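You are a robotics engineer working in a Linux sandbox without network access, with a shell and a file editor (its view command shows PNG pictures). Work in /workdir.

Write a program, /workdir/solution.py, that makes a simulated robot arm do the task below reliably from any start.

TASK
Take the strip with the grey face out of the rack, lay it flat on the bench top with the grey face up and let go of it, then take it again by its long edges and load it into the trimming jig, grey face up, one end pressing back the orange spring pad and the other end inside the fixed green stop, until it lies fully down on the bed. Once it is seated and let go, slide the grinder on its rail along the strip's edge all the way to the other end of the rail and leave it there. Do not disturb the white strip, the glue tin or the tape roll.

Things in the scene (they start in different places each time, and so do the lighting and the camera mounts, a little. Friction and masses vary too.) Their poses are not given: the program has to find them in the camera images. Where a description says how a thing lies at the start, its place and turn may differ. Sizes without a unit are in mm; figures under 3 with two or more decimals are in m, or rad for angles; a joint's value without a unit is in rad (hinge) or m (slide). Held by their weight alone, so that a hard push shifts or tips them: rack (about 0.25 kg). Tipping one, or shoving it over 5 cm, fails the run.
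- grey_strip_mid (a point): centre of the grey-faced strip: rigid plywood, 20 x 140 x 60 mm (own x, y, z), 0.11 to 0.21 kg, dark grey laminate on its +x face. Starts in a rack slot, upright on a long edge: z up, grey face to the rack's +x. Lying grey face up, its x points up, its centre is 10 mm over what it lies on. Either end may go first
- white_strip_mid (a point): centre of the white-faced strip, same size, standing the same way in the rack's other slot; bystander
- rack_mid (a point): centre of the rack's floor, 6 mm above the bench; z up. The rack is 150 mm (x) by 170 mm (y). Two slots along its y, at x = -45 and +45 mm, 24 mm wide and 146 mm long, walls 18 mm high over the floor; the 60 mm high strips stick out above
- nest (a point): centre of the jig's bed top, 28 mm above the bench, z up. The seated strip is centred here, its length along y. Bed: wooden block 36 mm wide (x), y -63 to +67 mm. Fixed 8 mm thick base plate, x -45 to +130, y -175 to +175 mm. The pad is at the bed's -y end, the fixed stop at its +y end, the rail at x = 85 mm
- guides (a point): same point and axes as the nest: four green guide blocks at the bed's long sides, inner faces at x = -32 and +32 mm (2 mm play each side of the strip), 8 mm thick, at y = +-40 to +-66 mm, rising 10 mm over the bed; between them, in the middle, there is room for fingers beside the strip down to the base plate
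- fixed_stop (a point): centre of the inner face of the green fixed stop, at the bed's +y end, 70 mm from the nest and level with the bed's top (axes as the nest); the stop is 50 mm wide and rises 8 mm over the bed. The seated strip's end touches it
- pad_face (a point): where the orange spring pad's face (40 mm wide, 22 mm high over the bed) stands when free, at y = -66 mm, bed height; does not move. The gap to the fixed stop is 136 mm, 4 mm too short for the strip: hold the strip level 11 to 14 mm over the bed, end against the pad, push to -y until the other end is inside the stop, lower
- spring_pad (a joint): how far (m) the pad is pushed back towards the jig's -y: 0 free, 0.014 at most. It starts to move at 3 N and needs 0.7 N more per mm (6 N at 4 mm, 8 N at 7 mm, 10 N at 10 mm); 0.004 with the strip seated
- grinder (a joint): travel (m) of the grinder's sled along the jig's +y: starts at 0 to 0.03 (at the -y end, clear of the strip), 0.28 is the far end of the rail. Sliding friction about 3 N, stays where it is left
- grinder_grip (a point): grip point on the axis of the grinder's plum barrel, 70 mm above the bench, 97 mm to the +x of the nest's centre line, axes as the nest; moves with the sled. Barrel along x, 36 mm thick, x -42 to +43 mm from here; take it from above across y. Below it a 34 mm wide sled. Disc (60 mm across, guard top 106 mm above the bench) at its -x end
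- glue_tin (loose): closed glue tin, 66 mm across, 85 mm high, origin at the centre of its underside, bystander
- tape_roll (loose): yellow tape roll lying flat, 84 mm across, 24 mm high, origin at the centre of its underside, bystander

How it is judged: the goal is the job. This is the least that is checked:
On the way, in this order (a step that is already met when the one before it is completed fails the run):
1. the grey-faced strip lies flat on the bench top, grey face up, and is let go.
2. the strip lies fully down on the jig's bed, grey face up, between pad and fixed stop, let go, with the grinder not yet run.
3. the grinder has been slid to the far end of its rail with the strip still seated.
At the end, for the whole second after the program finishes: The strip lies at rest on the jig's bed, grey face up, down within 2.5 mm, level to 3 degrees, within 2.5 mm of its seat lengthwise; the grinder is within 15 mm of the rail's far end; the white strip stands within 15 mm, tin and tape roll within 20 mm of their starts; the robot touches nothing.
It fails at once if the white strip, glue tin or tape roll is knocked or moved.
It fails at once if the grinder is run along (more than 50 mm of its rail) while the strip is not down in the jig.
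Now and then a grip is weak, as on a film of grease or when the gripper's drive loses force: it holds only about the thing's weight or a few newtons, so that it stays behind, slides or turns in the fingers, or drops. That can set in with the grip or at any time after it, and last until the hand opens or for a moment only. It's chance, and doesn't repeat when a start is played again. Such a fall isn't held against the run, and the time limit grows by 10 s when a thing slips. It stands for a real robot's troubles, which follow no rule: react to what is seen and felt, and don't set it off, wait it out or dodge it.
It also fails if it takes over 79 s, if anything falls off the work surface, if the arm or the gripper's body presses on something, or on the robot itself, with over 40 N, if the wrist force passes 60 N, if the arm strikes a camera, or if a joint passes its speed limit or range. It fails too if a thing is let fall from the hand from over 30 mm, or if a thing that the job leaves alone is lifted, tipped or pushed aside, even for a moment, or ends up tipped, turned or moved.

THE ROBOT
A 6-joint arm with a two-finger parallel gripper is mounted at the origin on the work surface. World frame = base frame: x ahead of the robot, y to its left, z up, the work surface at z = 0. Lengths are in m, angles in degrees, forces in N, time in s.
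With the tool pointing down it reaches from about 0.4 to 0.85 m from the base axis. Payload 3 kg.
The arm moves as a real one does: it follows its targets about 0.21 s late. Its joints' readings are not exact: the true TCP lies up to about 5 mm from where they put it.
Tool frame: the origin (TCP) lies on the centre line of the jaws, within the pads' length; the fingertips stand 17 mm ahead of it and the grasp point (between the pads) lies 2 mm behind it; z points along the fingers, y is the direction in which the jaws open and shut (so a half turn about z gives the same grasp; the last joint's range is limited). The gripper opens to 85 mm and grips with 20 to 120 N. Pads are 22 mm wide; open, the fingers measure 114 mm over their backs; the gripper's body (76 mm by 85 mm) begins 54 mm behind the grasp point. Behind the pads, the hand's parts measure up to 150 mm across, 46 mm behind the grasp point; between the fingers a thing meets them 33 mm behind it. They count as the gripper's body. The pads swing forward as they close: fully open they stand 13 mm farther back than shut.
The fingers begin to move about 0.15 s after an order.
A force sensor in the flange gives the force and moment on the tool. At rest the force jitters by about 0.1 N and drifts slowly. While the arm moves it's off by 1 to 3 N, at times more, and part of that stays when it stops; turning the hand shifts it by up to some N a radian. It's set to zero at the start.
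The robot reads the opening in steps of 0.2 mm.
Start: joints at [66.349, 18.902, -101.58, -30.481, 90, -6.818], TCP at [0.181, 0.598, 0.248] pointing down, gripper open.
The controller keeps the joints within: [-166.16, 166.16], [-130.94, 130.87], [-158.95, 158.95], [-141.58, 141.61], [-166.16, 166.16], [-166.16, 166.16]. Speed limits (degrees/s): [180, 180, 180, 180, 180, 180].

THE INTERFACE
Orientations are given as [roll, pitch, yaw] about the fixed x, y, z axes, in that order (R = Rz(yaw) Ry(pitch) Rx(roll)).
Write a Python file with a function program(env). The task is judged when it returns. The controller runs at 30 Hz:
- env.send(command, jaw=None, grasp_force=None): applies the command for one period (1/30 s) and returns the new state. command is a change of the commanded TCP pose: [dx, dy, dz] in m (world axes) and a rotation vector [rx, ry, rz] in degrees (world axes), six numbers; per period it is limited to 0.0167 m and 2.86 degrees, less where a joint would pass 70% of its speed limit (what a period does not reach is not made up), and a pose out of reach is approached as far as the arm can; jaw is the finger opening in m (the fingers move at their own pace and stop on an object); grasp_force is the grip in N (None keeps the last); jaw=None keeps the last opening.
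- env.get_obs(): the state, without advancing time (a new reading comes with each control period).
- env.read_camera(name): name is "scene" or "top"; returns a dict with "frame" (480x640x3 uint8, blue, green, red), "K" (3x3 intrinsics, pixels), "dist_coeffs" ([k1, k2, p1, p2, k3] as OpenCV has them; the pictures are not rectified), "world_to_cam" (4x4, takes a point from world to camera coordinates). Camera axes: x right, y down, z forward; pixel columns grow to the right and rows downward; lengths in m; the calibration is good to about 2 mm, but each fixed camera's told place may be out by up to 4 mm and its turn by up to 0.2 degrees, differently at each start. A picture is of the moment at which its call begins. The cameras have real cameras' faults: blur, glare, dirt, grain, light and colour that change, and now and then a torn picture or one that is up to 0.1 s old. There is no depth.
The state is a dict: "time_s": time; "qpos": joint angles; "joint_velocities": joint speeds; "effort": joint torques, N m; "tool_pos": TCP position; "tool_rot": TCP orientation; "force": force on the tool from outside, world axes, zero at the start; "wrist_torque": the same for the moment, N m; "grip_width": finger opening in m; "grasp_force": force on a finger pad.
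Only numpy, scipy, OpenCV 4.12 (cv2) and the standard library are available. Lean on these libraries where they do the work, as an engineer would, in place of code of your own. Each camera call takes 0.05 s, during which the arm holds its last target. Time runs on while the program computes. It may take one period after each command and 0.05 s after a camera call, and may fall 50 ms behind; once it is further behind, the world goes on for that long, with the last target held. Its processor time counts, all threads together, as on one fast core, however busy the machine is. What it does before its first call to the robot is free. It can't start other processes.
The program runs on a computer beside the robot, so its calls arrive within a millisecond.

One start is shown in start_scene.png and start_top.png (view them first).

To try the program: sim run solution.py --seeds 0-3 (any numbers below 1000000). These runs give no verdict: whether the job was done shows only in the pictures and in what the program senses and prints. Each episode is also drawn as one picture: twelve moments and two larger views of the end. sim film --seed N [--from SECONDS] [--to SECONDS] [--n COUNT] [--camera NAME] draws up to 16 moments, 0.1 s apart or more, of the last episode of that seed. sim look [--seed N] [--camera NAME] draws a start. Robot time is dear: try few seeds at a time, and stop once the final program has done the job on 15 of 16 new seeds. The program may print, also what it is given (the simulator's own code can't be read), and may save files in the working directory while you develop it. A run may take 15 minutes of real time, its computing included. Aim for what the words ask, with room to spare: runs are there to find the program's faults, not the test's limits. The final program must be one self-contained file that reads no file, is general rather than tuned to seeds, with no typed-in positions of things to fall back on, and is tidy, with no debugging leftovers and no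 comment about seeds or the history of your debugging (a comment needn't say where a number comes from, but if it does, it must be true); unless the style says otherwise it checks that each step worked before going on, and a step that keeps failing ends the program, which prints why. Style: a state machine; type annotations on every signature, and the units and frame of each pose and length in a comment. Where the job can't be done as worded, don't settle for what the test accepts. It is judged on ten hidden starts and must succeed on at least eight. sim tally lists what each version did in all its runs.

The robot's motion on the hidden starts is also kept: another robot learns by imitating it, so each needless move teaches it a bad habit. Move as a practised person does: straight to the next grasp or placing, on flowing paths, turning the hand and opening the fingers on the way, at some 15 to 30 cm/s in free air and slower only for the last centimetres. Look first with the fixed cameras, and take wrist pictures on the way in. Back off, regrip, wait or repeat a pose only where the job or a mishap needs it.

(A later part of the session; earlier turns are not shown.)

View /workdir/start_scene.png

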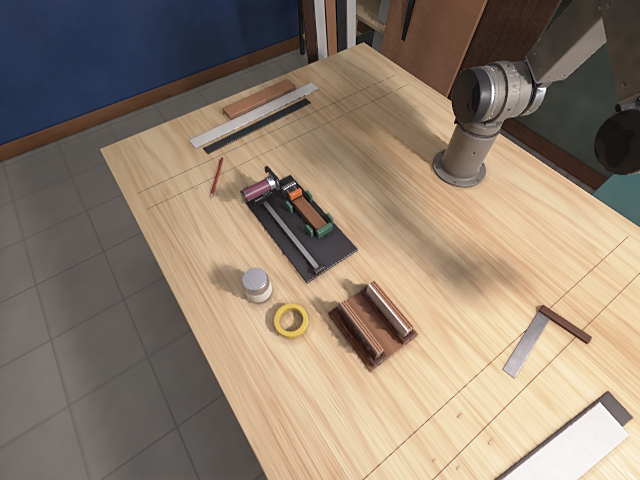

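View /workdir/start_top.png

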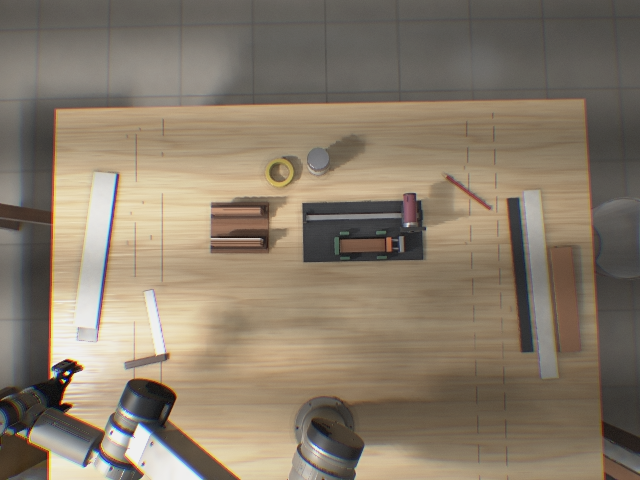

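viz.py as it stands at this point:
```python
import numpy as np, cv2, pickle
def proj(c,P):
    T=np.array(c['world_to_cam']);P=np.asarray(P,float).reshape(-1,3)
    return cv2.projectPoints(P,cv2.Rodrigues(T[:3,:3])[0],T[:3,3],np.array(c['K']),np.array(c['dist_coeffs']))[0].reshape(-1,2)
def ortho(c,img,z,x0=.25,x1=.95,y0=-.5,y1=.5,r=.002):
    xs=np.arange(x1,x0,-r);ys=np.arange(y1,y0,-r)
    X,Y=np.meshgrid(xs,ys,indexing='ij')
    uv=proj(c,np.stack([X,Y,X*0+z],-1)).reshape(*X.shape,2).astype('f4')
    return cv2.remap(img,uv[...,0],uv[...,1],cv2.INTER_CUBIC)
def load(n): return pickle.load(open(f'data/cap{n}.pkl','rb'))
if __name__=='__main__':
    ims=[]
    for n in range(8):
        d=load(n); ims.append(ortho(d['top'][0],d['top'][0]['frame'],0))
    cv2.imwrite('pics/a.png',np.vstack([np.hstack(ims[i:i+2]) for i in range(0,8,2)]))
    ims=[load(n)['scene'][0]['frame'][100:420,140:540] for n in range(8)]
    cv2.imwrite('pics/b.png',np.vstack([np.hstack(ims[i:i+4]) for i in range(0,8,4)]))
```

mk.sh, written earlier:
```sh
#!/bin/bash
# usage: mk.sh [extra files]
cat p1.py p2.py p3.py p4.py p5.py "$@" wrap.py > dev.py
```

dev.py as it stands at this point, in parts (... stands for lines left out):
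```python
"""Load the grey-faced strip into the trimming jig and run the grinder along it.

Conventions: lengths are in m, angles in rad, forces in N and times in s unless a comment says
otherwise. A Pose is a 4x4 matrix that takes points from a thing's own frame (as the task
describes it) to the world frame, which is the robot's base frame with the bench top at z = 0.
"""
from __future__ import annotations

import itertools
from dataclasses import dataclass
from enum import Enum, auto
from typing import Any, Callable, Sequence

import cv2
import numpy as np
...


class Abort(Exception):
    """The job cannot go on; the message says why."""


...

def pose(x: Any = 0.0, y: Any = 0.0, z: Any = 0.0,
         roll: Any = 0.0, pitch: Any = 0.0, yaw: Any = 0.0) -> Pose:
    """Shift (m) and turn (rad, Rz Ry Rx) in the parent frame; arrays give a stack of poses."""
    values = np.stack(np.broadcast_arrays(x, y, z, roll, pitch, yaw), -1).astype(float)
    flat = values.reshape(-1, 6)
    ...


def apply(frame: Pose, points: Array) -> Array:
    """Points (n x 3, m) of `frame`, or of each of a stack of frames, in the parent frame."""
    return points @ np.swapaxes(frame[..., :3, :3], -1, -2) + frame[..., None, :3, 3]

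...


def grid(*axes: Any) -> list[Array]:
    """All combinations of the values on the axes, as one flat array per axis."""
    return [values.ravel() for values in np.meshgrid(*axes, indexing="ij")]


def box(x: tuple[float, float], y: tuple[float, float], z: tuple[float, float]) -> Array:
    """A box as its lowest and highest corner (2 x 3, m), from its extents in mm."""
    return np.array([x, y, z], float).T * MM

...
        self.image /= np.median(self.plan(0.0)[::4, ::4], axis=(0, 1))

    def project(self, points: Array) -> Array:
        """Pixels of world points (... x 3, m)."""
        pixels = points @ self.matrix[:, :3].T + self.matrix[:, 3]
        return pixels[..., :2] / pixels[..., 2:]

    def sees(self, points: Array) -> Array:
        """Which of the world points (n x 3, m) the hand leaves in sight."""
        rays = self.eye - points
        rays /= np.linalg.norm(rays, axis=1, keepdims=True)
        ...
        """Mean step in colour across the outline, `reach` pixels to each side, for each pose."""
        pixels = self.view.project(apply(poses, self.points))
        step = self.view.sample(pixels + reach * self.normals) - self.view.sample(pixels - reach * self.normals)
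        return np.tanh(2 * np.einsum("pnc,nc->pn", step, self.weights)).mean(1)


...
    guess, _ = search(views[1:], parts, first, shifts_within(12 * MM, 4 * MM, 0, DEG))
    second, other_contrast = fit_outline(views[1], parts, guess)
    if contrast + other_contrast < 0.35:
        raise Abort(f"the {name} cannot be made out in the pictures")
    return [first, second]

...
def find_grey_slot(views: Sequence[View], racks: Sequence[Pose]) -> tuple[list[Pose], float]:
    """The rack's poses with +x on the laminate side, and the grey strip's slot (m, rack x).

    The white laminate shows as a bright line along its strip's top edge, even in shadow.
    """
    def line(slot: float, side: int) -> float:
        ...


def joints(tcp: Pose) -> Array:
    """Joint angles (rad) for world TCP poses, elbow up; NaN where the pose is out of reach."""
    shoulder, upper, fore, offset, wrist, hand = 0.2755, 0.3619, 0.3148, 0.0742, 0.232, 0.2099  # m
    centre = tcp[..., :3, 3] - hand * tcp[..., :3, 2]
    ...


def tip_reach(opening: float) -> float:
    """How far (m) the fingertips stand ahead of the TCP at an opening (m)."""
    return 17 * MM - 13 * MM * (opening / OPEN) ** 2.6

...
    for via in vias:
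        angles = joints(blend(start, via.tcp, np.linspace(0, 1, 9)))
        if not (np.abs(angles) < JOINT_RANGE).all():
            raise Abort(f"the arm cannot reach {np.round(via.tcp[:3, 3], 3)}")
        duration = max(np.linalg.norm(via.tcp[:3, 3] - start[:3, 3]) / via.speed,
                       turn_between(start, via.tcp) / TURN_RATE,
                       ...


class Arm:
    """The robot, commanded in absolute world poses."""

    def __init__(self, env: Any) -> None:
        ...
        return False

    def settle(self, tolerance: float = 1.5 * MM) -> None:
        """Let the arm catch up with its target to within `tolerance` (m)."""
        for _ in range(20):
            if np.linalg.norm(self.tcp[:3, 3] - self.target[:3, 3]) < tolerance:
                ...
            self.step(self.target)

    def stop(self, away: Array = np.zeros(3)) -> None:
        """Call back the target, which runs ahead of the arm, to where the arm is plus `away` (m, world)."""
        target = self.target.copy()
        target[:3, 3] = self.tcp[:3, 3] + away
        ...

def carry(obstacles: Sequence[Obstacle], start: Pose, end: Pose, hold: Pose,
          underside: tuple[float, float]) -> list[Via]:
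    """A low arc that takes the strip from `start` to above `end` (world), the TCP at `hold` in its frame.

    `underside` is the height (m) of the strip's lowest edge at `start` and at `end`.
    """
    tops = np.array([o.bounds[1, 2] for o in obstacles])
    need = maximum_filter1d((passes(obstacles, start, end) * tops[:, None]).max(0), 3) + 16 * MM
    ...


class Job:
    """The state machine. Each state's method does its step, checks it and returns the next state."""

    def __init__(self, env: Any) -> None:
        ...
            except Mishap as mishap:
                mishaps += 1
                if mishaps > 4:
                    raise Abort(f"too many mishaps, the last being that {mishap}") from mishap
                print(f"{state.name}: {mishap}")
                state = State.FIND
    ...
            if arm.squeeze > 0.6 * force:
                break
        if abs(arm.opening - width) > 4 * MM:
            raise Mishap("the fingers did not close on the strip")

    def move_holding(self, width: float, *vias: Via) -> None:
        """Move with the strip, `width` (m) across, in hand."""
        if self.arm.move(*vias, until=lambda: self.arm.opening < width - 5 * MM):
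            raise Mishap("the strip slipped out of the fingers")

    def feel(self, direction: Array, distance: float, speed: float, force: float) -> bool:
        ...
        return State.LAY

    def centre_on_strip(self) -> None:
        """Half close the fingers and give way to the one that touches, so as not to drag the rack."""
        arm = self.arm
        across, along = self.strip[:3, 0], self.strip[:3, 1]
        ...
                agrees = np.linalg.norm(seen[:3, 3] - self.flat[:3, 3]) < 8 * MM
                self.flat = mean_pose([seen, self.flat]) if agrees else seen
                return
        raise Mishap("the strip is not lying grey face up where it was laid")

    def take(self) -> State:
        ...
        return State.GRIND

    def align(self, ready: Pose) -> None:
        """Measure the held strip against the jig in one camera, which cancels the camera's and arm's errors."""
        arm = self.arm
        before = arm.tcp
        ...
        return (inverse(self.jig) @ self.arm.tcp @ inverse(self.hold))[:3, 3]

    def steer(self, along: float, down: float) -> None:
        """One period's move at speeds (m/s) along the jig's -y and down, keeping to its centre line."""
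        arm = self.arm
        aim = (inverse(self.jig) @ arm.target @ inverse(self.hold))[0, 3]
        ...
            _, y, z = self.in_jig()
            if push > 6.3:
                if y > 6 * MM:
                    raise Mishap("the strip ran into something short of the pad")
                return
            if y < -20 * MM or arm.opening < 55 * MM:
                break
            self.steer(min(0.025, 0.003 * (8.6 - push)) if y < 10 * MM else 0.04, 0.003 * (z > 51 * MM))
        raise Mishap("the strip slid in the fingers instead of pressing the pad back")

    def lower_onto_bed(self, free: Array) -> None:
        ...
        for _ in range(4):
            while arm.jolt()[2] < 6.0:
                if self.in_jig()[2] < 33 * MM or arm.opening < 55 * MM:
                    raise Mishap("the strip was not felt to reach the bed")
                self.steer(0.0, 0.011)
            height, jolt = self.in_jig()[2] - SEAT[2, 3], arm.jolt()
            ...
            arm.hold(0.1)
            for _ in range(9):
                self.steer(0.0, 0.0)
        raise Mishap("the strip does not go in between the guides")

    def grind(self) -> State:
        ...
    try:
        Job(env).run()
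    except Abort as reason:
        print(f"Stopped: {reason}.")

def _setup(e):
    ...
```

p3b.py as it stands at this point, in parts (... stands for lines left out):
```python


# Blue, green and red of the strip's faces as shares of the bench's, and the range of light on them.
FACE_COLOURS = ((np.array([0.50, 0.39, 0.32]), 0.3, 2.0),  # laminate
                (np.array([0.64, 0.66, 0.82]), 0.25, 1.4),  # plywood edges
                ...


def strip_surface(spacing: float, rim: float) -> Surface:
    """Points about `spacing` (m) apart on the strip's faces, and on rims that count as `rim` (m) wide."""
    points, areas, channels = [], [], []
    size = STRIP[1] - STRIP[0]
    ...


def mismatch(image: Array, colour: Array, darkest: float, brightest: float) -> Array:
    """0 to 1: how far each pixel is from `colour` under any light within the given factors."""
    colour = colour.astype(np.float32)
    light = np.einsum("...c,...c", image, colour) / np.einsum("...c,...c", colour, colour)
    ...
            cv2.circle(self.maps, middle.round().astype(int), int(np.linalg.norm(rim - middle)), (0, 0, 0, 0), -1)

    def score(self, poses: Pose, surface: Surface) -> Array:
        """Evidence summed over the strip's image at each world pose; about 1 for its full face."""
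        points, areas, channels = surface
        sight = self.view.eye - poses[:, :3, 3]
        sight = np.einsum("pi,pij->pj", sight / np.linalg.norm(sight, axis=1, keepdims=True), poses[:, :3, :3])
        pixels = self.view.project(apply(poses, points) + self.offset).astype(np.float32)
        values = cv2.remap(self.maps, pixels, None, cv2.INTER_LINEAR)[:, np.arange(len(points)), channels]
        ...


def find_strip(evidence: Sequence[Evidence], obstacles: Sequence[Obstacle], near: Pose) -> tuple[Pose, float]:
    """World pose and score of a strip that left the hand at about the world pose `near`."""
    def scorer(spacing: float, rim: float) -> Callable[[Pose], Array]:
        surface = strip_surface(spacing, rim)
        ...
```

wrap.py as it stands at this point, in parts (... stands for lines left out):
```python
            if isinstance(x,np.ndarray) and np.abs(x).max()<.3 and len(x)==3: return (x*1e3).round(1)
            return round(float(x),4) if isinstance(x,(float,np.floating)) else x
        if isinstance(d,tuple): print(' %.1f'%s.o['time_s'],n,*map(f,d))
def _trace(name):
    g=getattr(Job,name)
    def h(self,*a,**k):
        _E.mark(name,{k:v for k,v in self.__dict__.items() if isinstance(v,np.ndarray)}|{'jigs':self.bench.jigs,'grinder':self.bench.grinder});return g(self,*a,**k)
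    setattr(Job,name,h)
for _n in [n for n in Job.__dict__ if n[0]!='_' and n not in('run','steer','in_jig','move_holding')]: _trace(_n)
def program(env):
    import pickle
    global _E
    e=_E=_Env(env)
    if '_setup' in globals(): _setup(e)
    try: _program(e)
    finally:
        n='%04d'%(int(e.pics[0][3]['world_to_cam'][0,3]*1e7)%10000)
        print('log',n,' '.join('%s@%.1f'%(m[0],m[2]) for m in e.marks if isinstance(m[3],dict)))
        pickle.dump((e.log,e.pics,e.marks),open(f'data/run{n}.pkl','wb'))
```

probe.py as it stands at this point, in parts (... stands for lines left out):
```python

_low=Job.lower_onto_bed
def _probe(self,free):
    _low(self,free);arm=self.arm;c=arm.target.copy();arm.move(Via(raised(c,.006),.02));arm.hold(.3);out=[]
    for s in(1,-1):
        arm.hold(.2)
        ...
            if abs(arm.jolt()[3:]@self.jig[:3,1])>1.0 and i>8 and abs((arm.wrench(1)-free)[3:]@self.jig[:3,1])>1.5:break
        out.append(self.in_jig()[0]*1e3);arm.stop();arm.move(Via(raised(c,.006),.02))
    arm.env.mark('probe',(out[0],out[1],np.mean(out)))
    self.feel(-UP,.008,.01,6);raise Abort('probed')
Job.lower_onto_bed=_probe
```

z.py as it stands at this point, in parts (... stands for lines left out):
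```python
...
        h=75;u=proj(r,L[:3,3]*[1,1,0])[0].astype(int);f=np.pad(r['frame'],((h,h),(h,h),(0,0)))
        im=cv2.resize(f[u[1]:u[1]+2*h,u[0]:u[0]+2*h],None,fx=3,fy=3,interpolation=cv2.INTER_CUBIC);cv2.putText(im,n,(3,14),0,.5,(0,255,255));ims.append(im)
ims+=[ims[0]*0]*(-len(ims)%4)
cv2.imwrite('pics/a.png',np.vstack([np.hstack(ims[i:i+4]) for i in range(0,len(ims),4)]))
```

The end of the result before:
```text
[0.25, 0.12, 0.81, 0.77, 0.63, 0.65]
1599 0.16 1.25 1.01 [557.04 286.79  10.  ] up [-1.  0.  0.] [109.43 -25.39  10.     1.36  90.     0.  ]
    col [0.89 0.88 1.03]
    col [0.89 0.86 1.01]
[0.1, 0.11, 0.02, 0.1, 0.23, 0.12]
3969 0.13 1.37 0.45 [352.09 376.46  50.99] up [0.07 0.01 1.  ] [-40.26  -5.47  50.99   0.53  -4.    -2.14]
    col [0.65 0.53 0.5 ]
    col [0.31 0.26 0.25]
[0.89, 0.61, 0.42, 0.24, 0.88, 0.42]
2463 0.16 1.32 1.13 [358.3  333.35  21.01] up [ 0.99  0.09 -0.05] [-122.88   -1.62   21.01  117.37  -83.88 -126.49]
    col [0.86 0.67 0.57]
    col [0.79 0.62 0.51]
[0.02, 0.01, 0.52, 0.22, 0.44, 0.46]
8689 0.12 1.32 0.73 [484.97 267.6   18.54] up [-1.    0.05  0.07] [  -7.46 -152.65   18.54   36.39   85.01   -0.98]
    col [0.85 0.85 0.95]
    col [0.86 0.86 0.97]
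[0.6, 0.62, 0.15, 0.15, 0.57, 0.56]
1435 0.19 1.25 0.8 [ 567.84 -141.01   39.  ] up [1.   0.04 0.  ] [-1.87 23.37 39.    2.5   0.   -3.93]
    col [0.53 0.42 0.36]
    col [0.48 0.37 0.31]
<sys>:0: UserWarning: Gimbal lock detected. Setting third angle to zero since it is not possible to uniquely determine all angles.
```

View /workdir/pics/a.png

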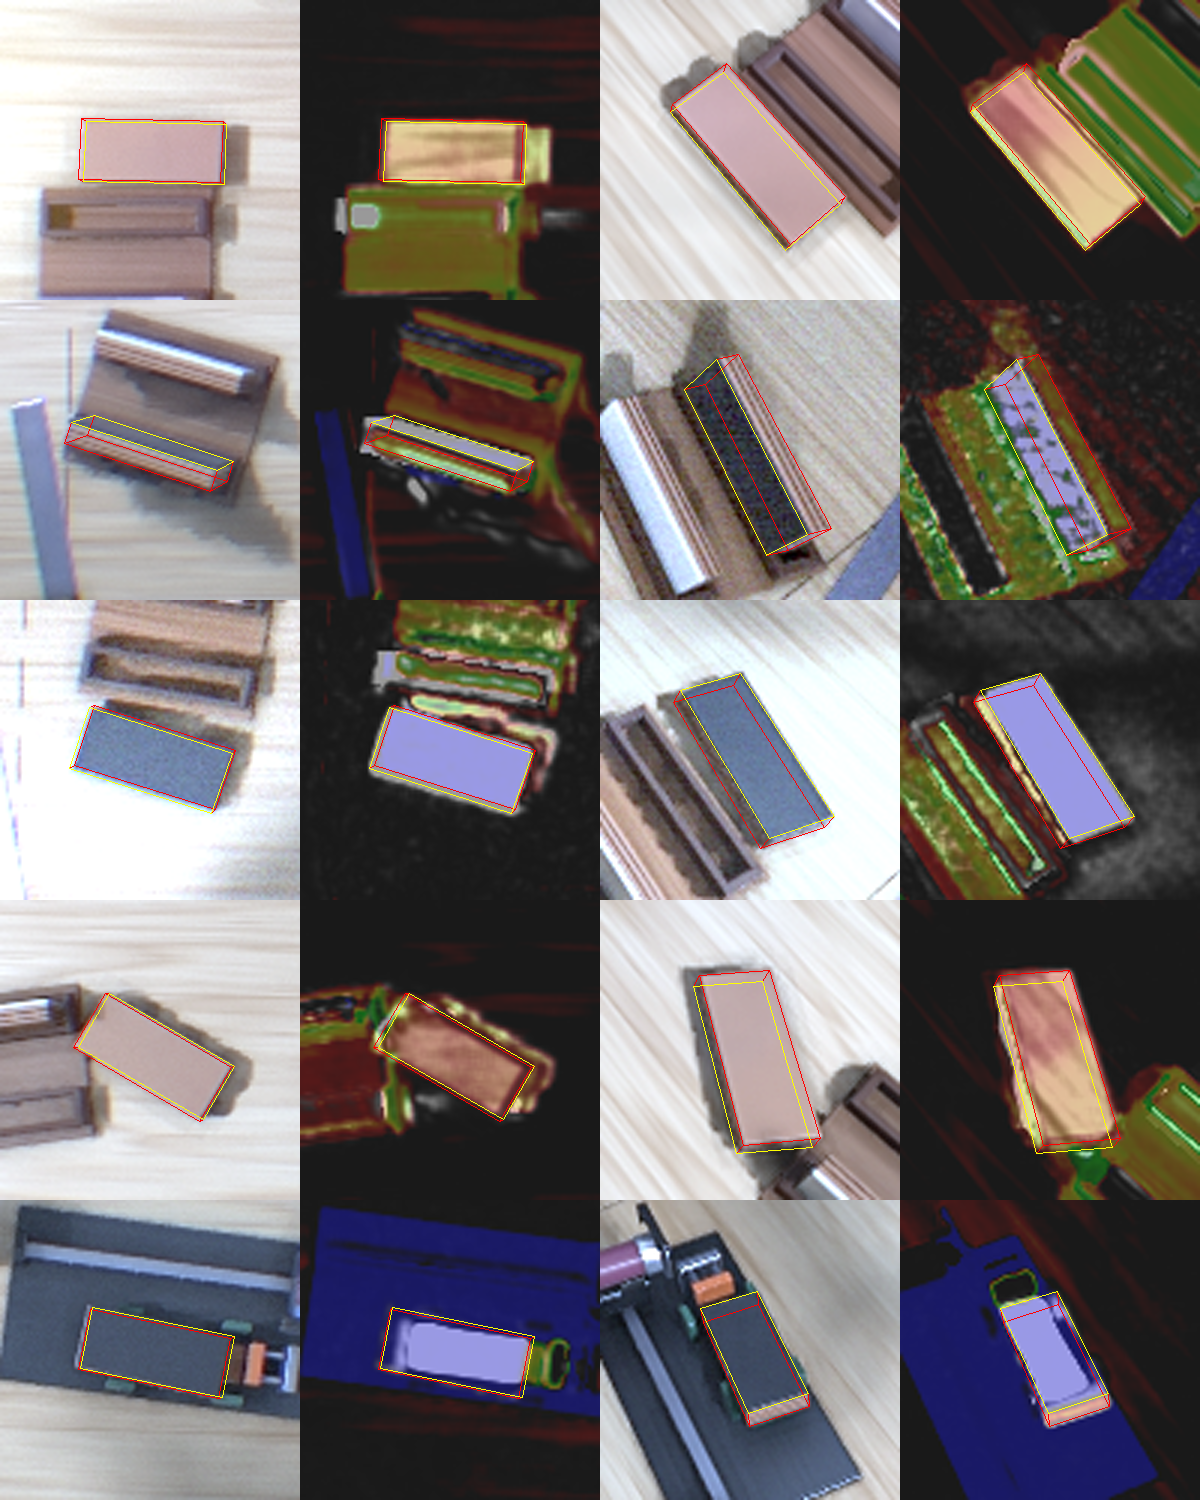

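```bash
cd /workdir; cat > z.py <<'E'
exec(''.join(open(f'p{i}.py').read() for i in(1,2,3,4)))
from viz import load
np.set_printoptions(precision=1,suppress=True,linewidth=200)
def pr(P): return np.r_[P[:2,3]*1000,np.degrees(np.arctan2(P[1,0],P[0,0]))]
out=[]
for n in range(32):
    d=load(n);vs=[View(d[c][:3]) for c in('top','scene')];b=Bench(*vs)
    off=pose(*(b.jigs[1]-b.jigs[0])[:3,3]);x=b.slot/MM
    gt=(box((x-10,x+7),(-70,70),(65.9,66)),RED+2*(RED-BLUE));wt=(box((-x-10,-x+7),(-70,70),(65.9,66)),.3*RED+2*(RED-BLUE))
    wl=(box((-x+7,-x+10),(-70,70),(65.9,66)),BLUE)
    row=[]
    for parts in([RACK_PARTS[0]],[gt],[gt,wt],[RACK_PARTS[0],gt,wt]):
        t,c=fit_outline(vs[0],parts,b.racks[0]);s,c2=fit_outline(vs[1],parts,off@b.racks[0])
        row.append(np.r_[pr(inverse(b.racks[0])@t),pr(inverse(off@t)@s)])
    row.append(np.r_[0,0,0,pr(inverse(off@b.racks[0])@b.racks[1])])
    out.append(row);print(n,*row)
out=np.array(out);print(np.median(out,0),'\n',out.std(0))
E
OMP_NUM_THREADS=1 python3 z.py
```

```text
0 [ 0.7  0.1 -0.  -1.4 -2.1 -0.6] [-1.   2.8 -0.2  0.6 -0.1 -0.1] [-1.4  2.9 -0.4  1.2 -5.   0.3] [-0.4  0.4 -0.1 -0.2 -2.6 -0.4] [ 0.   0.   0.  -0.6 -1.6 -0.4]
1 [ 1.   0.1 -0.2  2.4 -3.6 -0.3] [-1.2 -7.3 -0.6 -0.2  7.2  0.7] [-1.6 -1.9 -1.2  1.5 -0.4  1.4] [-0.4  0.6 -0.4  1.6 -3.6  0.1] [ 0.   0.   0.   4.4 -3.5 -0.6]
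2 [ 0.5  0.1 -0.   1.  -1.9 -0.2] [ 1.2 -0.5  0.1 -1.7 -2.7 -0.2] [ 0.   0.6 -0.2 -0.5 -3.7  0. ] [ 0.3  0.2 -0.3  0.1 -2.2 -0. ] [ 0.   0.   0.   0.2 -2.  -0.4]
3 [ 0.9  0.2  0.3 -4.4 -0.9 -0.1] [-0.9 -1.5  0.1 -6.3  0.1  0.2] [-1.  -1.5  0.2  1.5  1.2 -0.1] [-0.2 -0.2 -0.1  0.1 -0.6 -0.3] [ 0.   0.   0.  -0.1 -0.6 -0.6]
4 [ 1.1  0.3  0.2 -2.2 -0.8 -0.2] [-1.1 -2.9 -0.1 -0.4  2.1  0.2] [-0.7 -0.3 -0.4 -0.6 -1.2 -0.4] [-0.2  0.3 -0.4 -0.9 -1.1  0.3] [ 0.   0.   0.  -1.7 -0.4  0.2]
5 [0.  0.  0.  3.6 0.7 0.5] [-0.3  5.2 -0.1 -3.4 -3.8  0.4] [-0.9  5.1 -0.7 -2.3 -4.1  1. ] [-0.1  0.2 -0.1 -2.8  0.3  0.3] [ 0.   0.   0.  -3.2  0.7  0.3]
6 [ 1.6 -0.2 -0.   6.2  1.   0.1] [-1.4  2.4  0.2  0.7 -2.4 -0.1] [-1.7  4.9  0.3  0.  -5.1 -0.1] [-0.9  0.   0.1  0.7  0.5 -0.2] [0.  0.  0.  6.8 1.2 0.2]
7 [ 0.8 -0.1  0.2  5.8 -0.  -1. ] [-1.2  4.  -0.3  3.4 -2.7 -0.1] [-1.9  3.2 -0.7  3.6 -1.6  0.4] [-0.5  0.3 -0.2  2.6 -0.3  0.1] [ 0.   0.   0.   7.8 -0.5 -0.3]
8 [ 1.5 -0.   0.5 -1.1 -1.6 -0.3] [ 9.5  1.2  0.3 -3.1 -6.2 -0.3] [10.1  2.   0.5 -4.4 -3.  -0.4] [ 1.1 -0.3 -0.   6.4 -1.5  0.2] [ 0.   0.   0.   7.3 -2.   0.4]
9 [ 0.3  0.1  0.1  5.8 -2.   0.1] [-0.3  0.8 -0.3  2.2 -2.2  0.2] [-0.8  2.  -0.1  1.4 -4.7 -0.7] [-0.5  0.4 -0.1  0.9 -2.6 -0.5] [ 0.   0.   0.   6.6 -1.8 -0.1]
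10 [ 0.6 -0.  -0.  -1.4 -0.6  0.1] [-0.7  2.  -0.3  0.5 -2.1  0.7] [-1.  -1.3 -0.   0.2  1.3  0.3] [-0.2 -0.  -0.  -0.5 -0.5  0.1] [ 0.   0.   0.  -1.4 -0.3  0.3]
11 [ 0.7  0.1  0.   1.8 -1.7  0.6] [-1.1  0.5 -0.3  1.6  1.3 -0.1] [-1.   0.6 -0.2  0.3  0.4  0.3] [-0.3  0.1 -0.   2.  -1.5  0.3] [ 0.   0.   0.   1.9 -2.1  0.8]
12 [ 0.6 -0.1 -0.1  0.5 -1.9  0.4] [-1.5  1.5 -0.1  2.  -2.3 -0.1] [-1.6  1.5 -0.1  1.3 -2.7 -0. ] [-0.6  0.  -0.1  1.1 -1.9  0.2] [ 0.   0.   0.   0.4 -2.2  0.1]
13 [ 0.6 -0.  -0.3  9.9 -2.1 -0.2] [-0.1  4.4 -0.1 -0.2 -4.6 -0.1] [-2.   3.  -0.7  2.4 -3.7  0.8] [-0.   0.2 -0.1  0.9 -2.2  0.2] [ 0.   0.   0.  12.1 -2.3 -0.1]
14 [ 0.6 -0.8  0.2  0.6  1.4 -0.2] [-1.5 -0.9  0.2  1.8  4.6 -0.2] [-1.6 -0.4  0.3  1.3 -0.4 -0.1] [-0.6 -0.5  0.2  1.3  1.2 -0.2] [ 0.   0.   0.   0.2  1.1 -0.2]
15 [ 1.3  0.  -0.1 -7.3 -2.   0.1] [-1.8 -1.5 -0.2  3.8 -6.5  0.2] [-1.9 -1.3 -0.2  4.4 -1.2 -0.2] [-1.  -0.2 -0.1  3.5 -2.  -0.2] [ 0.   0.   0.   2.4 -2.1 -0.2]
16 [ 0.8 -0.1  0.1  1.6 -0.  -0.6] [-0.2  1.7 -0.4  2.1 -0.4 -0.2] [-0.5  1.9 -0.4  2.5 -0.8  0.1] [-0.2  0.3 -0.2  2.5 -0.2 -0.4] [ 0.   0.   0.   1.7 -0.  -0.6]
17 [  0.6  -0.1   0.  -11.8  -1.7  -0.2] [-0.3  0.7 -0.8  0.1 -2.7  0.6] [-0.7  0.6 -0.6  0.5 -2.6  0.4] [-0.2 -0.  -0.2  0.3 -1.6  0.1] [ 0.   0.   0.  -0.  -1.6 -0.1]
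18 [ 0.5  0.  -0.1 -8.5 -2.1  0. ] [-1.1  4.6 -0.6 -0.7 -6.4  0.3] [-1.6  4.  -0.6  0.3 -6.2  0.4] [-0.5 -0.  -0.2 -0.  -2.1  0.1] [ 0.   0.   0.  -0.5 -2.2 -0.1]
19 [ 1.2  0.2  0.1 -1.7 -2.2  0.3] [-0.9 -0.  -0.3 -1.4 -0.7  0.7] [-1.   0.7 -0.2 -1.7 -4.3  0.4] [-0.2  0.4  0.  -0.9 -2.4  0.4] [ 0.   0.   0.  -1.1 -1.8  0.4]
20 [ 0.6  0.   0.2  0.  -1.4  0.1] [-1.   1.2 -0.  -0.5  0.4  0.1] [-1.2  0.4 -0.2 -0.  -0.   0.2] [-0.2  0.2  0.   0.1 -1.2  0.1] [ 0.   0.   0.  -0.3 -1.1  0.3]
21 [ 0.3 -0.  -0.1  4.4 -1.3  0.1] [-1.5 -5.9 -0.   2.3  5.5 -0.6] [-1.5 -5.8 -0.1  3.   5.4 -0.3] [-0.2 -0.1 -0.1  3.7 -1.  -0.1] [ 0.   0.   0.   4.2 -0.9 -0. ]
22 [ 0.7 -0.4 -0.1  1.3  0.6  0.2] [ 0.8  3.6 -0.2 -1.8 -1.6  0.1] [-0.4  3.7 -0.3 -0.6 -2.5  0.3] [ 0.1  0.3  0.  -0.4  0.3  0. ] [ 0.   0.   0.  -0.7  0.6 -0.1]
23 [ 0.6 -0.  -0.2  3.4 -3.9  0.2] [-1.   2.7  0.   1.5 -7.2 -0.1] [-1.1  2.9 -0.3  2.8 -6.   0.1] [-0.3 -0.1 -0.1  3.1 -3.7  0. ] [ 0.   0.   0.   3.3 -3.7  0.3]
24 [0.9 0.1 0.1 4.2 0.2 0.4] [-1.1 -1.1 -0.1  3.5  2.7 -0.2] [-1.4 -2.  -0.1  3.1  2.8 -0.2] [-0.6  0.  -0.1  4.5  0.5  0.1] [ 0.   0.   0.   4.6 -0.   0.4]
25 [ 0.5 -0.3  0.3  1.5 -3.1 -0.9] [-0.5  0.2 -0.4  1.9 -4.7  0.3] [-1.1  0.5 -0.3  2.  -4.9  0.1] [-0.4 -0.  -0.2  2.  -3.7 -0.3] [ 0.   0.   0.   1.6 -3.4 -0.5]
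26 [  1.1  -0.1   0.2 -11.   -3.1  -0.4] [-1.1 -3.6 -0.3  1.1  0.1  0.5] [-1.1 -2.  -0.4  0.1 -2.5  0.5] [-0.2 -0.1 -0.1  0.3 -3.3  0.3] [ 0.   0.   0.   6.9 -3.2  0.1]
27 [ 1.1 -0.   0.2  0.3 -1.7  0. ] [-0.7  0.4  0.1  1.7  5.5 -0.2] [-1.   0.7 -0.   0.8  1.4 -0. ] [-0.1  0.   0.1  0.8 -1.7  0.1] [ 0.   0.   0.   0.7 -1.5  0.1]
28 [ 0.6 -0.3  0.1  2.7 -0.8 -0.1] [-1.  -0.8 -0.3  3.2  0.8  0.1] [-0.9 -1.8 -0.2  1.9  1.1 -0. ] [-0.2 -0.1 -0.1  2.9 -0.9 -0.1] [ 0.   0.   0.   2.4 -1.  -0.1]
29 [ 0.3  0.  -0.1 -6.6 -1.9  0.1] [-0.4 -0.5 -0.9  0.  -1.4  0.7] [-0.5  0.5 -0.8  0.2 -2.4  0.5] [-0.1  0.2 -0.4 -0.3 -2.1  0.1] [ 0.   0.   0.  -0.9 -1.9 -0.1]
30 [ 0.5  0.   0.1 -6.8 -1.4  0.4] [-0.1  0.4 -0.4  0.6 -1.2  0.4] [-0.5  0.6 -0.4  1.1 -1.2  0.3] [-0.1  0.3 -0.1  1.  -1.4  0.1] [ 0.   0.   0.   0.4 -0.9  0.1]
31 [ 0.5  0.  -0.3 -2.  -1.8 -0.1] [ 0.1  1.  -0.2 -1.2 -1.5  0. ] [-1.4  1.  -0.1 -0.4 -3.1 -0.5] [-0.8  0.3 -0.  -0.9 -1.9 -0.4] [ 0.   0.   0.  -1.6 -1.5 -0.4]
[[ 0.6 -0.   0.   0.6 -1.7  0. ]
 [-0.9  0.6 -0.2  0.6 -1.5  0.1]
 [-1.1  0.6 -0.2  0.9 -2.4  0.1]
 [-0.2  0.1 -0.1  0.8 -1.6  0.1]
 [ 0.   0.   0.   0.6 -1.6 -0.1]] 
 [[0.3 0.2 0.2 5.  1.3 0.4]
 [1.9 2.8 0.3 2.2 3.5 0.3]
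 [2.  2.3 0.3 1.7 2.7 0.4]
 [0.4 0.2 0.1 1.8 1.3 0.2]
 [0.  0.  0.  3.5 1.2 0.3]]
```

```bash
cd /workdir; cat > solution.py <<'E'
"""Load the grey-faced strip into the trimming jig and run the grinder along it.

Lengths are in m, angles in rad, forces in N and times in s unless a comment says otherwise.
A Pose is a 4x4 matrix (or a stack of them) that takes points from a frame to its parent frame.

Frames:
  world  the robot's base frame; the bench top is z = 0
  jig    the nest's axes, origin on the bench under the nest
  rack   the rack's axes, origin on the bench under its centre
  strip  the strip's own: origin at its centre, x out of the grey face, y along its length
  flat   the lying strip's: origin at its centre, z out of the upper face, y along its length
  tool   origin at the TCP, z along the fingers, y along the jaws
"""
from __future__ import annotations

import itertools
from dataclasses import dataclass
from enum import Enum, auto
from typing import Any, Callable, Sequence

import cv2
import numpy as np
from scipy.ndimage import maximum_filter1d
from scipy.signal import fftconvolve
from scipy.spatial.transform import Rotation

Array = np.ndarray
Pose = np.ndarray
MM = 1e-3
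DEG = np.pi / 180
UP = np.array([0.0, 0.0, 1.0])


class Abort(Exception):
    """The job cannot go on; the message says why."""


class Mishap(Exception):
    """A step did not work, and the strip has to be found again; the message says what happened."""


# ------------------------------------------------------------------------------------ geometry

def pose(x: Any = 0.0, y: Any = 0.0, z: Any = 0.0,
         roll: Any = 0.0, pitch: Any = 0.0, yaw: Any = 0.0) -> Pose:
    """Shift (m) and turn (rad, Rz Ry Rx) in the parent frame; arrays give a stack of poses."""
    values = np.stack(np.broadcast_arrays(x, y, z, roll, pitch, yaw), -1).astype(float)
    rows = values.reshape(-1, 6)
    result = np.tile(np.eye(4), (len(rows), 1, 1))
    result[:, :3, :3] = Rotation.from_euler("xyz", rows[:, 3:]).as_matrix()
    result[:, :3, 3] = rows[:, :3]
    return result.reshape(*values.shape[:-1], 4, 4)


def apply(frame: Pose, points: Array) -> Array:
    """Points (n x 3, m) of `frame`, or of each of a stack of frames, in the parent frame."""
    return points @ np.swapaxes(frame[..., :3, :3], -1, -2) + frame[..., None, :3, 3]


def inverse(frame: Pose) -> Pose:
    return np.linalg.inv(frame)


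def moved(frame: Pose, shift: Array) -> Pose:
    """`frame` shifted by a vector (m) of its parent frame."""
    return pose(*shift) @ frame


def raised(frame: Pose, height: float) -> Pose:
    """A world pose moved up by `height` (m)."""
    return moved(frame, height * UP)


def level(frame: Pose) -> Pose:
    """The level world frame on the bench under a world pose, with the same heading of y."""
    return pose(frame[0, 3], frame[1, 3], yaw=np.arctan2(-frame[0, 1], frame[1, 1]))


def mean_pose(poses: Sequence[Pose]) -> Pose:
    result = np.mean(poses, 0)
    result[:3, :3] = Rotation.from_matrix(result[:3, :3]).as_matrix()
    return result


def distance_between(first: Pose, second: Pose) -> float:
    """Distance (m) between the origins of two poses in the same frame."""
    return float(np.linalg.norm(first[:3, 3] - second[:3, 3]))


def turn_between(first: Pose, second: Pose) -> float:
    """Angle (rad) between two poses in the same frame."""
    return float(np.arccos(np.clip((np.sum(first[:3, :3] * second[:3, :3]) - 1) / 2, -1, 1)))


def grid(*axes: Any) -> list[Array]:
    """All combinations of the values on the axes, as one flat array per axis."""
    return [values.ravel() for values in np.meshgrid(*axes, indexing="ij")]


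def box(x: tuple[float, float], y: tuple[float, float], z: tuple[float, float]) -> Array:
    """A box as its lowest and highest corner (2 x 3, m), from its extents in mm."""
    return np.array([x, y, z], float).T * MM


def box_distance(bounds: Array, points: Array) -> Array:
    """Signed distance (m), seen from above, of points (m) from a box in the same frame."""
    x, y = (np.maximum(bounds[0, i] - points[..., i], points[..., i] - bounds[1, i]) for i in (0, 1))
    return np.hypot(np.maximum(x, 0), np.maximum(y, 0)) + np.minimum(np.maximum(x, y), 0)


def footprint(x: tuple[float, float], y: tuple[float, float]) -> Array:
    """Points (m) at most 25 mm apart that cover a level rectangle whose extents are in mm."""
    axes = [np.linspace(low, high, 2 + int((high - low) / 25)) for low, high in (x, y)]
    return np.stack(grid(*axes, 0), -1) * MM


# ------------------------------------------------------------------------------------ the things

STRIP = box((-10, 10), (-70, 70), (-30, 30))  # strip frame
CORNERS = np.stack(grid(*STRIP.T), -1)  # m, strip frame
THICKNESS, WIDTH = 20 * MM, 60 * MM
LAMINATE = box((-30, 30), (-70, 70), (7, 10))  # flat frame, grey face up
PLYWOOD = box((-30, 30), (-70, 70), (-10, 7))  # flat frame, grey face up
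RACK_FLOOR = box((-75, 75), (-85, 85), (0, 6))  # rack frame
SLOTS = (-45 * MM, 45 * MM)  # rack x
JIG_BASE = box((-45, 130), (-175, 175), (0, 8))  # jig frame
BED_TOP = 28 * MM  # over the bench
SEAT = pose(z=BED_TOP + THICKNESS / 2)  # flat frame of the seated strip, in the jig frame
GRINDER_GRIP = pose(x=97 * MM, z=70 * MM)  # jig frame, for the grinder at jig y = 0
RAIL_END = 140 * MM  # jig y of the grinder at the far end of its travel


# ------------------------------------------------------------------------------------ vision

AREA = np.array([[0.24, -0.56], [0.92, 0.62]])  # m, world x and y: the corners of the area searched
CELL = 4 * MM  # side of a pixel of View.plan
PLAN_SHAPE = np.round((AREA[1] - AREA[0]) / CELL).astype(int)
BLUE, GREEN, RED = np.eye(3)  # weights on the colour channels
WARM = RED - BLUE
FLAT_STEPS = np.array([2 * MM, 2 * MM, 0, 0, 0, 1 * DEG])  # search steps for a thing on the bench

Part = tuple[Array, Array]  # a box (m, thing's frame) and weights under which it outshines its rim
JIG_PARTS: list[Part] = [
    (JIG_BASE, -(BLUE + GREEN + RED) / 6),
    (box((-18, 18), (-63, 67), (8, 28)), 3 * RED - 2 * GREEN),  # bed
    (box((-25, 25), (70, 82), (8, 36)), 5 * GREEN - 4 * RED),  # fixed stop
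    *[(box(x, y, (8, 38)), 5 * GREEN - 4 * RED)  # guides
      for x in ((-40, -32), (32, 40)) for y in ((-66, -40), (40, 66))],
]
FLOOR_PART: Part = (RACK_FLOOR, 0.5 * RED - 1.5 * GREEN)
BARREL_PART: Part = (box((-25, 43), (-17, 17), (0, 0)), 3 * (RED - GREEN))  # about the grip point


class View:
    """One undistorted picture with its camera."""

    def __init__(self, shots: Sequence[dict], hand: Array) -> None:
        """`shots` are one or three readings of a camera; the median of three drops a torn one.

        `hand` holds spheres (m: world centre, radius) that hide what lies behind them.
        """
        frames = [shot["frame"] for shot in shots]
        frame = frames[0]
        if len(frames) == 3:
            frame = cv2.max(cv2.min(*frames[:2]), cv2.min(cv2.max(*frames[:2]), frames[2]))
        intrinsics, world_to_cam = np.asarray(shots[0]["K"]), np.asarray(shots[0]["world_to_cam"])
        self.hand = hand
        self.matrix = intrinsics @ world_to_cam[:3]  # world (m) to homogeneous pixels
        self.eye = inverse(world_to_cam)[:3, 3]  # m, world
        self.image = cv2.undistort(frame, intrinsics, np.asarray(shots[0]["dist_coeffs"])).astype(np.float32)
        self.image /= np.median(self.plan(0.0)[::4, ::4], axis=(0, 1))  # the bench reads about 1

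    def project(self, points: Array) -> Array:
        """Pixels of world points (... x 3, m)."""
        pixels = points @ self.matrix[:, :3].T + self.matrix[:, 3]
        return pixels[..., :2] / pixels[..., 2:]

    def sees(self, points: Array) -> Array:
        """Which of the world points (n x 3, m) the hand leaves in sight."""
        rays = self.eye - points
        rays /= np.linalg.norm(rays, axis=1, keepdims=True)
        to_hand = self.hand[:, None, :3] - points
        along = np.maximum((to_hand * rays).sum(-1, keepdims=True), 0)
        return (np.linalg.norm(to_hand - along * rays, axis=-1) > self.hand[:, 3:]).all(0)

    def sample(self, pixels: Array) -> Array:
        """Colours at pixel positions (m x n x 2)."""
        return cv2.remap(self.image, pixels.astype(np.float32), None, cv2.INTER_LINEAR,
                         borderMode=cv2.BORDER_REPLICATE)

    def patch(self, frame: Pose, bounds: Array) -> Array:
        """Colours (n x 3) at points spread over a box (m) of the world pose `frame`."""
        axes = [np.linspace(low, high, 1 + int(np.sqrt((high - low) / MM))) for low, high in bounds.T]
        return self.sample(self.project(apply(frame, np.stack(grid(*axes), -1)))[None])[0]

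    def plan(self, height: float) -> Array:
        """The area redrawn from above for things at `height` (m); rows are world x, columns y."""
        cell_to_world = np.array([[0, CELL, AREA[0, 0]], [CELL, 0, AREA[0, 1]], [0, 0, height], [0, 0, 1]])
        return cv2.warpPerspective(self.image, self.matrix @ cell_to_world, PLAN_SHAPE[::-1],
                                   flags=cv2.INTER_LINEAR | cv2.WARP_INVERSE_MAP, borderMode=cv2.BORDER_REPLICATE)


class Outline:
    """Sample points on the outlines of a thing's parts, as one camera sees them."""

    def __init__(self, view: View, parts: Sequence[Part], guess: Pose, spacing: float = 5 * MM) -> None:
        """The thing is at about the world pose `guess`; the points lie `spacing` (m) apart."""
        eye = apply(inverse(guess), view.eye[None])[0]
        points, normals, weights = [], [], []
        for bounds, colour in parts:
            centre = view.project(apply(guess, bounds.mean(0)[None]))[0]
            facing = np.array([eye < bounds[0], eye > bounds[1]])
            for axis, i, j in itertools.product(range(3), (0, 1), (0, 1)):
                a, b = (axis + 1) % 3, (axis + 2) % 3
                count = int((bounds[1, axis] - bounds[0, axis]) / spacing)
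                if facing[i, a] == facing[j, b] or count < 2:
                    continue
                edge = np.linspace(*bounds, 2 * count + 1)[1::2]
                edge[:, a], edge[:, b] = bounds[i, a], bounds[j, b]
                first, last = view.project(apply(guess, edge[[0, -1]]))
                normal = (last - first)[::-1] * (1, -1)
                normal *= np.sign(normal @ (centre - first)) / np.linalg.norm(normal)
                points.append(edge)
                normals.append(np.tile(normal, (count, 1)))
                weights.append(np.tile(colour, (count, 1)))
        seen = view.sees(apply(guess, np.concatenate(points)))
        self.view = view
        self.points = np.concatenate(points)[seen]  # m, thing's frame
        self.normals = np.concatenate(normals)[seen]  # pixels, pointing inward
        self.weights = np.concatenate(weights)[seen]

    def contrast(self, poses: Pose, reach: float) -> Array:
        """Mean step in colour (-1 to 1) across the outline, `reach` pixels each way, per world pose."""
        if len(self.points) < 4:
            return np.zeros(len(poses))
        pixels = self.view.project(apply(poses, self.points))
        step = self.view.sample(pixels + reach * self.normals) - self.view.sample(pixels - reach * self.normals)
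        return np.tanh(2 * np.einsum("pnc,nc->pn", step, self.weights)).mean(1)


def climb(score: Callable[[Pose], Array], guess: Pose, steps: Array, rounds: int) -> tuple[Pose, float]:
    """Pattern search for the best world pose. `steps` (m, rad; own frame) of zero hold their axis."""
    moves = np.stack(grid(*[(0, -step, step) if step else (0,) for step in steps]))
    moves = moves[:, np.count_nonzero(moves, axis=0) <= 2]
    best = 0.0
    for _ in range(rounds):
        shifts = pose(*moves)
        for _ in range(6):
            scores = score(guess @ shifts)
            index = int(np.argmax(scores))
            guess, best = guess @ shifts[index], float(scores[index])
            if index == 0:
                break
        moves = moves / 2
    return guess, best


def search_outline(view: View, parts: Sequence[Part], guess: Pose, reach: float,
                   turn: float = 0.0) -> tuple[Pose, float]:
    """Best world pose on a grid within `reach` (m) and `turn` (rad) of `guess`, and its contrast."""
    offsets = np.linspace(-reach, reach, 1 + 2 * int(np.ceil(reach / (6 * MM))))
    poses = guess @ pose(*grid(offsets, offsets, 0, 0, 0, np.linspace(-turn, turn, 5 if turn else 1)))
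    scores = Outline(view, parts, guess, 17 * MM).contrast(poses, 2.5)
    return poses[np.argmax(scores)], float(scores.max())


def fit_outline(view: View, parts: Sequence[Part], guess: Pose, steps: Array = FLAT_STEPS) -> tuple[Pose, float]:
    """The world pose near `guess` at which the parts' outlines match the picture, and their contrast."""
    outline = Outline(view, parts, guess)
    guess, _ = climb(lambda poses: outline.contrast(poses, 2.5), guess, 2 * steps, 2)
    return climb(lambda poses: outline.contrast(poses, 0.8), guess, steps / 2, 4)


def find_rectangle(feature: Array, bounds: Array) -> Pose:
    """Rough world pose, up to a half turn, of the centred box (m) in which a plan's `feature` stands out."""
    feature = cv2.resize(feature.astype(np.float32), None, fx=0.5, fy=0.5, interpolation=cv2.INTER_AREA)
    cell, rim = 2 * CELL, 20 * MM
    half = int((np.hypot(*bounds[1, :2]) + rim) / cell) + 1
    offsets = np.arange(-half, half + 1) * cell
    points = np.stack(grid(offsets, offsets, 0), -1)
    found = []
    for yaw in np.arange(0, 180, 10) * DEG:
        away = box_distance(bounds, apply(pose(yaw=-yaw), points)).reshape(len(offsets), -1)
        inside = np.clip(0.5 - away / cell, 0, 1)
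        around = np.clip(0.5 - (away - rim) / cell, 0, 1) - inside
        kernel = (inside / inside.sum() - around / around.sum()).astype(np.float32)
        _, step, _, (column, row) = cv2.minMaxLoc(fftconvolve(feature, kernel, mode="same"))
        found.append((step, pose(*(AREA[0] + cell * np.array([row, column]) + CELL / 2), yaw=yaw)))
    return max(found, key=lambda candidate: candidate[0])[1]


def find_disc(view: View, height: float, radius: float, colour: Array, free: Array) -> Pose:
    """World pose of the round thing of this size (m) that stands out most in the `free` part of the plan."""
    feature = np.where(free, np.log(view.plan(height) + 0.05) @ colour, 0).astype(np.float32)
    size = round(1.6 * radius / CELL) | 1
    inside, around = cv2.blur(feature, (size, size)), np.pad(cv2.blur(feature, (5, 5)), 30, mode="edge")
    rims = []
    for angle in np.arange(0, 180, 30) * DEG:  # the brightest pair of opposite rims rules out long things
        step = np.round((radius + 20 * MM) / CELL * np.array([np.cos(angle), np.sin(angle)])).astype(int)
        rims.append((np.roll(around, step, (0, 1)) + np.roll(around, -step, (0, 1)))[30:-30, 30:-30] / 2)
    column, row = cv2.minMaxLoc(inside - np.max(rims, 0))[3]
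    return pose(*(AREA[0] + CELL * np.array([row, column])))


def locate(view: View, parts: Sequence[Part], guesses: Sequence[Pose], reach: float, name: str) -> Pose:
    """World pose of a thing that stands within `reach` (m) of one of the world poses `guesses`."""
    guess, _ = max((search_outline(view, parts, guess, reach, 8 * DEG) for guess in guesses),
                   key=lambda candidate: candidate[1])
    found, contrast = fit_outline(view, parts, guess)
    if contrast < 0.12:
        raise Abort(f"the {name} cannot be made out in the pictures")
    return found


def find_grinder(view: View, jig: Pose) -> float:
    """Place (m, jig y) of the grinder's barrel, with the jig at its world pose in this view."""
    places, grip = np.arange(-170, 171) * MM, jig @ GRINDER_GRIP
    return float(places[np.argmax(Outline(view, [BARREL_PART], grip).contrast(grip @ pose(y=places), 1.5))])


def plywood_sides(view: View, flat: Pose, bounds: Array = PLYWOOD) -> list[Part]:
    """The plywood edges that a strip lying at the world pose `flat` turns to the camera."""
    eye = apply(inverse(flat), view.eye[None])[0]
    sides = []
    for axis in (0, 1):
        side = bounds.copy()
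        side[:, axis] = bounds[int(eye[axis] > 0), axis]
        sides.append((side, 1.5 * WARM + 0.5 * RED))
    return sides


@dataclass
class Obstacle:
    frame: Pose  # world
    bounds: Array  # m, in `frame`
    bystander: bool = False

    @property
    def top(self) -> float:
        """Height (m) over the bench."""
        return float(self.bounds[1, 2])

    def distance(self, points: Array) -> Array:
        """Signed horizontal distance (m) to world points (... x 3, m)."""
        return box_distance(self.bounds, (points - self.frame[:3, 3]) @ self.frame[:3, :3])


class Bench:
    """Where everything stands at the start, from the top and the scene camera's first pictures."""

    def __init__(self, top: View, scene: View) -> None:
        self.views = (top, scene)
        shade = np.log(top.plan(15 * MM) + 0.05)
        axes = [start + CELL * np.arange(count) for start, count in zip(AREA[0], PLAN_SHAPE)]
        cells = np.stack(grid(*axes, 0), -1).reshape(*PLAN_SHAPE, 3)  # m, world
        self.jigs = self.find_jig(shade)  # world, as each camera has it
        self.jig = mean_pose(self.jigs)  # world
        self.grinder = find_grinder(top, self.jigs[0])  # m, jig y
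        free = Obstacle(self.jig, JIG_BASE).distance(cells) > 20 * MM
        self.racks, slot = self.find_rack(shade * free[..., None])  # world, as each camera has it
        self.rack = mean_pose(self.racks)  # world
        self.strip = self.rack @ pose(x=slot, z=36 * MM)  # the grey-faced strip, world
        free &= Obstacle(self.rack, RACK_FLOOR).distance(cells) > 25 * MM
        tin = find_disc(top, 85 * MM, 30 * MM, -WARM, free)
        tape = find_disc(top, 24 * MM, 42 * MM, GREEN - BLUE, free)
        self.obstacles = [
            Obstacle(self.rack @ pose(x=-slot), box((-10, 10), (-70, 70), (0, 66)), True),  # white strip
            Obstacle(tin, box((-33, 33), (-33, 33), (0, 85)), True),
            Obstacle(tape, box((-42, 42), (-42, 42), (0, 24)), True),
            Obstacle(self.rack, box((-75, 75), (-85, 85), (0, 24))),
            Obstacle(self.jig, box((-45, 130), (-175, 175), (0, 38))),
            Obstacle(self.jig, box((-25, 25), (-120, -66), (0, 50))),  # spring pad
            Obstacle(self.jig @ pose(y=self.grinder), box((30, 140), (-38, 38), (0, 106))),
        ]

    def find_jig(self, shade: Array) -> list[Pose]:
        """The jig's world pose in each view. `shade` is the log of the top view's plan."""
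        middle = JIG_BASE.mean(0)
        rough = find_rectangle(np.clip(-shade @ RED, 0, 0.8), JIG_BASE - middle)
        guesses = [rough @ pose(yaw=turn) @ pose(x=-middle[0]) for turn in (0, np.pi)]
        first = locate(self.views[0], JIG_PARTS, guesses, 18 * MM, "jig")
        return [first, locate(self.views[1], JIG_PARTS, [first], 12 * MM, "jig")]

    def find_rack(self, shade: Array) -> tuple[list[Pose], float]:
        """The rack's world pose in each view, and the grey-faced strip's slot (m, rack x)."""
        rough = find_rectangle(np.clip(shade @ (RED - 2 * GREEN), 0, 0.6), RACK_FLOOR)
        parts = [FLOOR_PART, *[(box((-9, 9), (-70, 70), (66, 66)) + (slot, 0, 0), RED) for slot in SLOTS]]
        first = locate(self.views[0], parts, [rough, rough @ pose(yaw=np.pi / 2)], 42 * MM, "rack")
        racks = [first, moved(first, (self.jigs[1] - self.jigs[0])[:3, 3])]

        def line(slot: float, side: int) -> float:
            """The white laminate shows as a bright line along its strip's top edge, even in shadow."""
            edges = [box((side * x,) * 2, (-60, 60), (66, 66)) + (slot, 0, 0) for x in (6, 8, 10)]
            return sum(max(np.median(view.patch(rack, edge) @ BLUE) for edge in edges)
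                       for view, rack in zip(self.views, racks))

        lines = {(slot, side): line(slot, side) for slot in SLOTS for side in (-1, 1)}
        white, side = max(lines, key=lambda key: 2 * lines[key] - lines[-key[0], key[1]] - lines[key[0], -key[1]])
        grey, plywood = -white * side, box((-10, 7), (-70, 70), (66, 66))
        parts = [FLOOR_PART, (plywood + (grey, 0, 0), 2 * WARM + RED), (plywood - (grey, 0, 0), 2 * WARM + 0.3 * RED)]
        turn = pose(yaw=0 if side > 0 else np.pi)
        return [fit_outline(view, parts, rack @ turn)[0] for view, rack in zip(self.views, racks)], grey

    def offset(self, camera: int, near: Pose) -> Array:
        """How far (m, world) a camera (0 top, 1 scene) puts things near a world pose from their place here."""
        if distance_between(near, self.jig) < distance_between(near, self.rack):
            return (self.jigs[camera] - self.jig)[:3, 3]
        return (self.racks[camera] - self.rack)[:3, 3]


# ------------------------------------------------------------------------------------ a fallen strip

# Blue, green and red of the strip's faces as shares of the bench's, and the range of light on them.
FACE_COLOURS = ((np.array([0.50, 0.39, 0.32]), 0.3, 2.0),  # laminate
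                (np.array([0.64, 0.66, 0.82]), 0.25, 1.4),  # plywood edges
                (np.array([0.87, 0.85, 1.00]), 0.4, 1.4))  # bare back
Surface = tuple[Array, Array, Array]  # points (m, strip frame), areas as normals (m2), evidence channels


def strip_surface(spacing: float, rim: float) -> Surface:
    """Points about `spacing` (m) apart on the strip's faces, and on rims that count as `rim` (m) wide."""
    points, areas, channels = [], [], []
    size = STRIP[1] - STRIP[0]
    spread = [np.linspace(*STRIP[:, i], 2 * max(1, round(size[i] / spacing)) + 1)[1::2] for i in range(3)]
    for axis, side in itertools.product(range(3), (0, 1)):
        normal = np.eye(3)[axis] * (2 * side - 1)
        axes = [STRIP[side, i] if i == axis else spread[i] for i in range(3)]
        face = np.stack(grid(*axes), -1)
        points.append(face)
        areas.append(np.tile(normal * size.prod() / size[axis] / len(face), (len(face), 1)))
        channels.append(np.where(face[:, 0] > 7 * MM, 0, 2 if (axis, side) == (0, 0) else 1))
        for other in {0, 1, 2} - {axis} if rim else ():
            edge = np.stack(grid(*[STRIP[:, i] if i == other else axes[i] for i in range(3)]), -1)
            points.append(edge)
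            areas.append(np.tile(normal * rim * spacing, (len(edge), 1)))
            channels.append(np.full(len(edge), 3))
    return np.concatenate(points), np.concatenate(areas), np.concatenate(channels)


def mismatch(image: Array, colour: Array, darkest: float, brightest: float) -> Array:
    """0 to 1: how far each pixel is from `colour` under any light within the given factors."""
    colour = colour.astype(np.float32)
    light = np.einsum("...c,...c", image, colour) / np.einsum("...c,...c", colour, colour)
    rest = image - np.clip(light, darkest, brightest)[..., None] * colour
    return np.minimum(np.einsum("...c,...c", rest, rest) / (0.06 + 0.05 * image[..., 1]) ** 2, 1)


class Evidence:
    """One camera's evidence for the strip: edges, and pixels that have changed to its colours."""

    def __init__(self, view: View, start: View, bench: Bench, offset: Array) -> None:
        """`start` is the same camera's first picture, `offset` (m, world) its error (see Bench.offset)."""
        self.view, self.offset = view, offset
        image = cv2.blur(view.image, (3, 3))
        changed = mismatch(image, cv2.blur(start.image, (3, 3)) + 1e-3, 0.45, 2.0)
        # Where the strip stood at the start, the rack or the bare bench shows once it has gone.
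        corners = start.project(apply(moved(bench.strip, offset), CORNERS + 4 * MM * np.sign(CORNERS)))
        stood = cv2.fillConvexPoly(np.zeros(changed.shape, np.uint8), cv2.convexHull(corners.astype(np.int32)), 1) > 0
        floor = np.percentile(view.patch(moved(bench.rack, offset), box((-20, 20), (-60, 60), (6, 6))), 75, axis=0)
        changed[stood] = np.minimum(mismatch(image[stood], floor, 0.3, 1.15),
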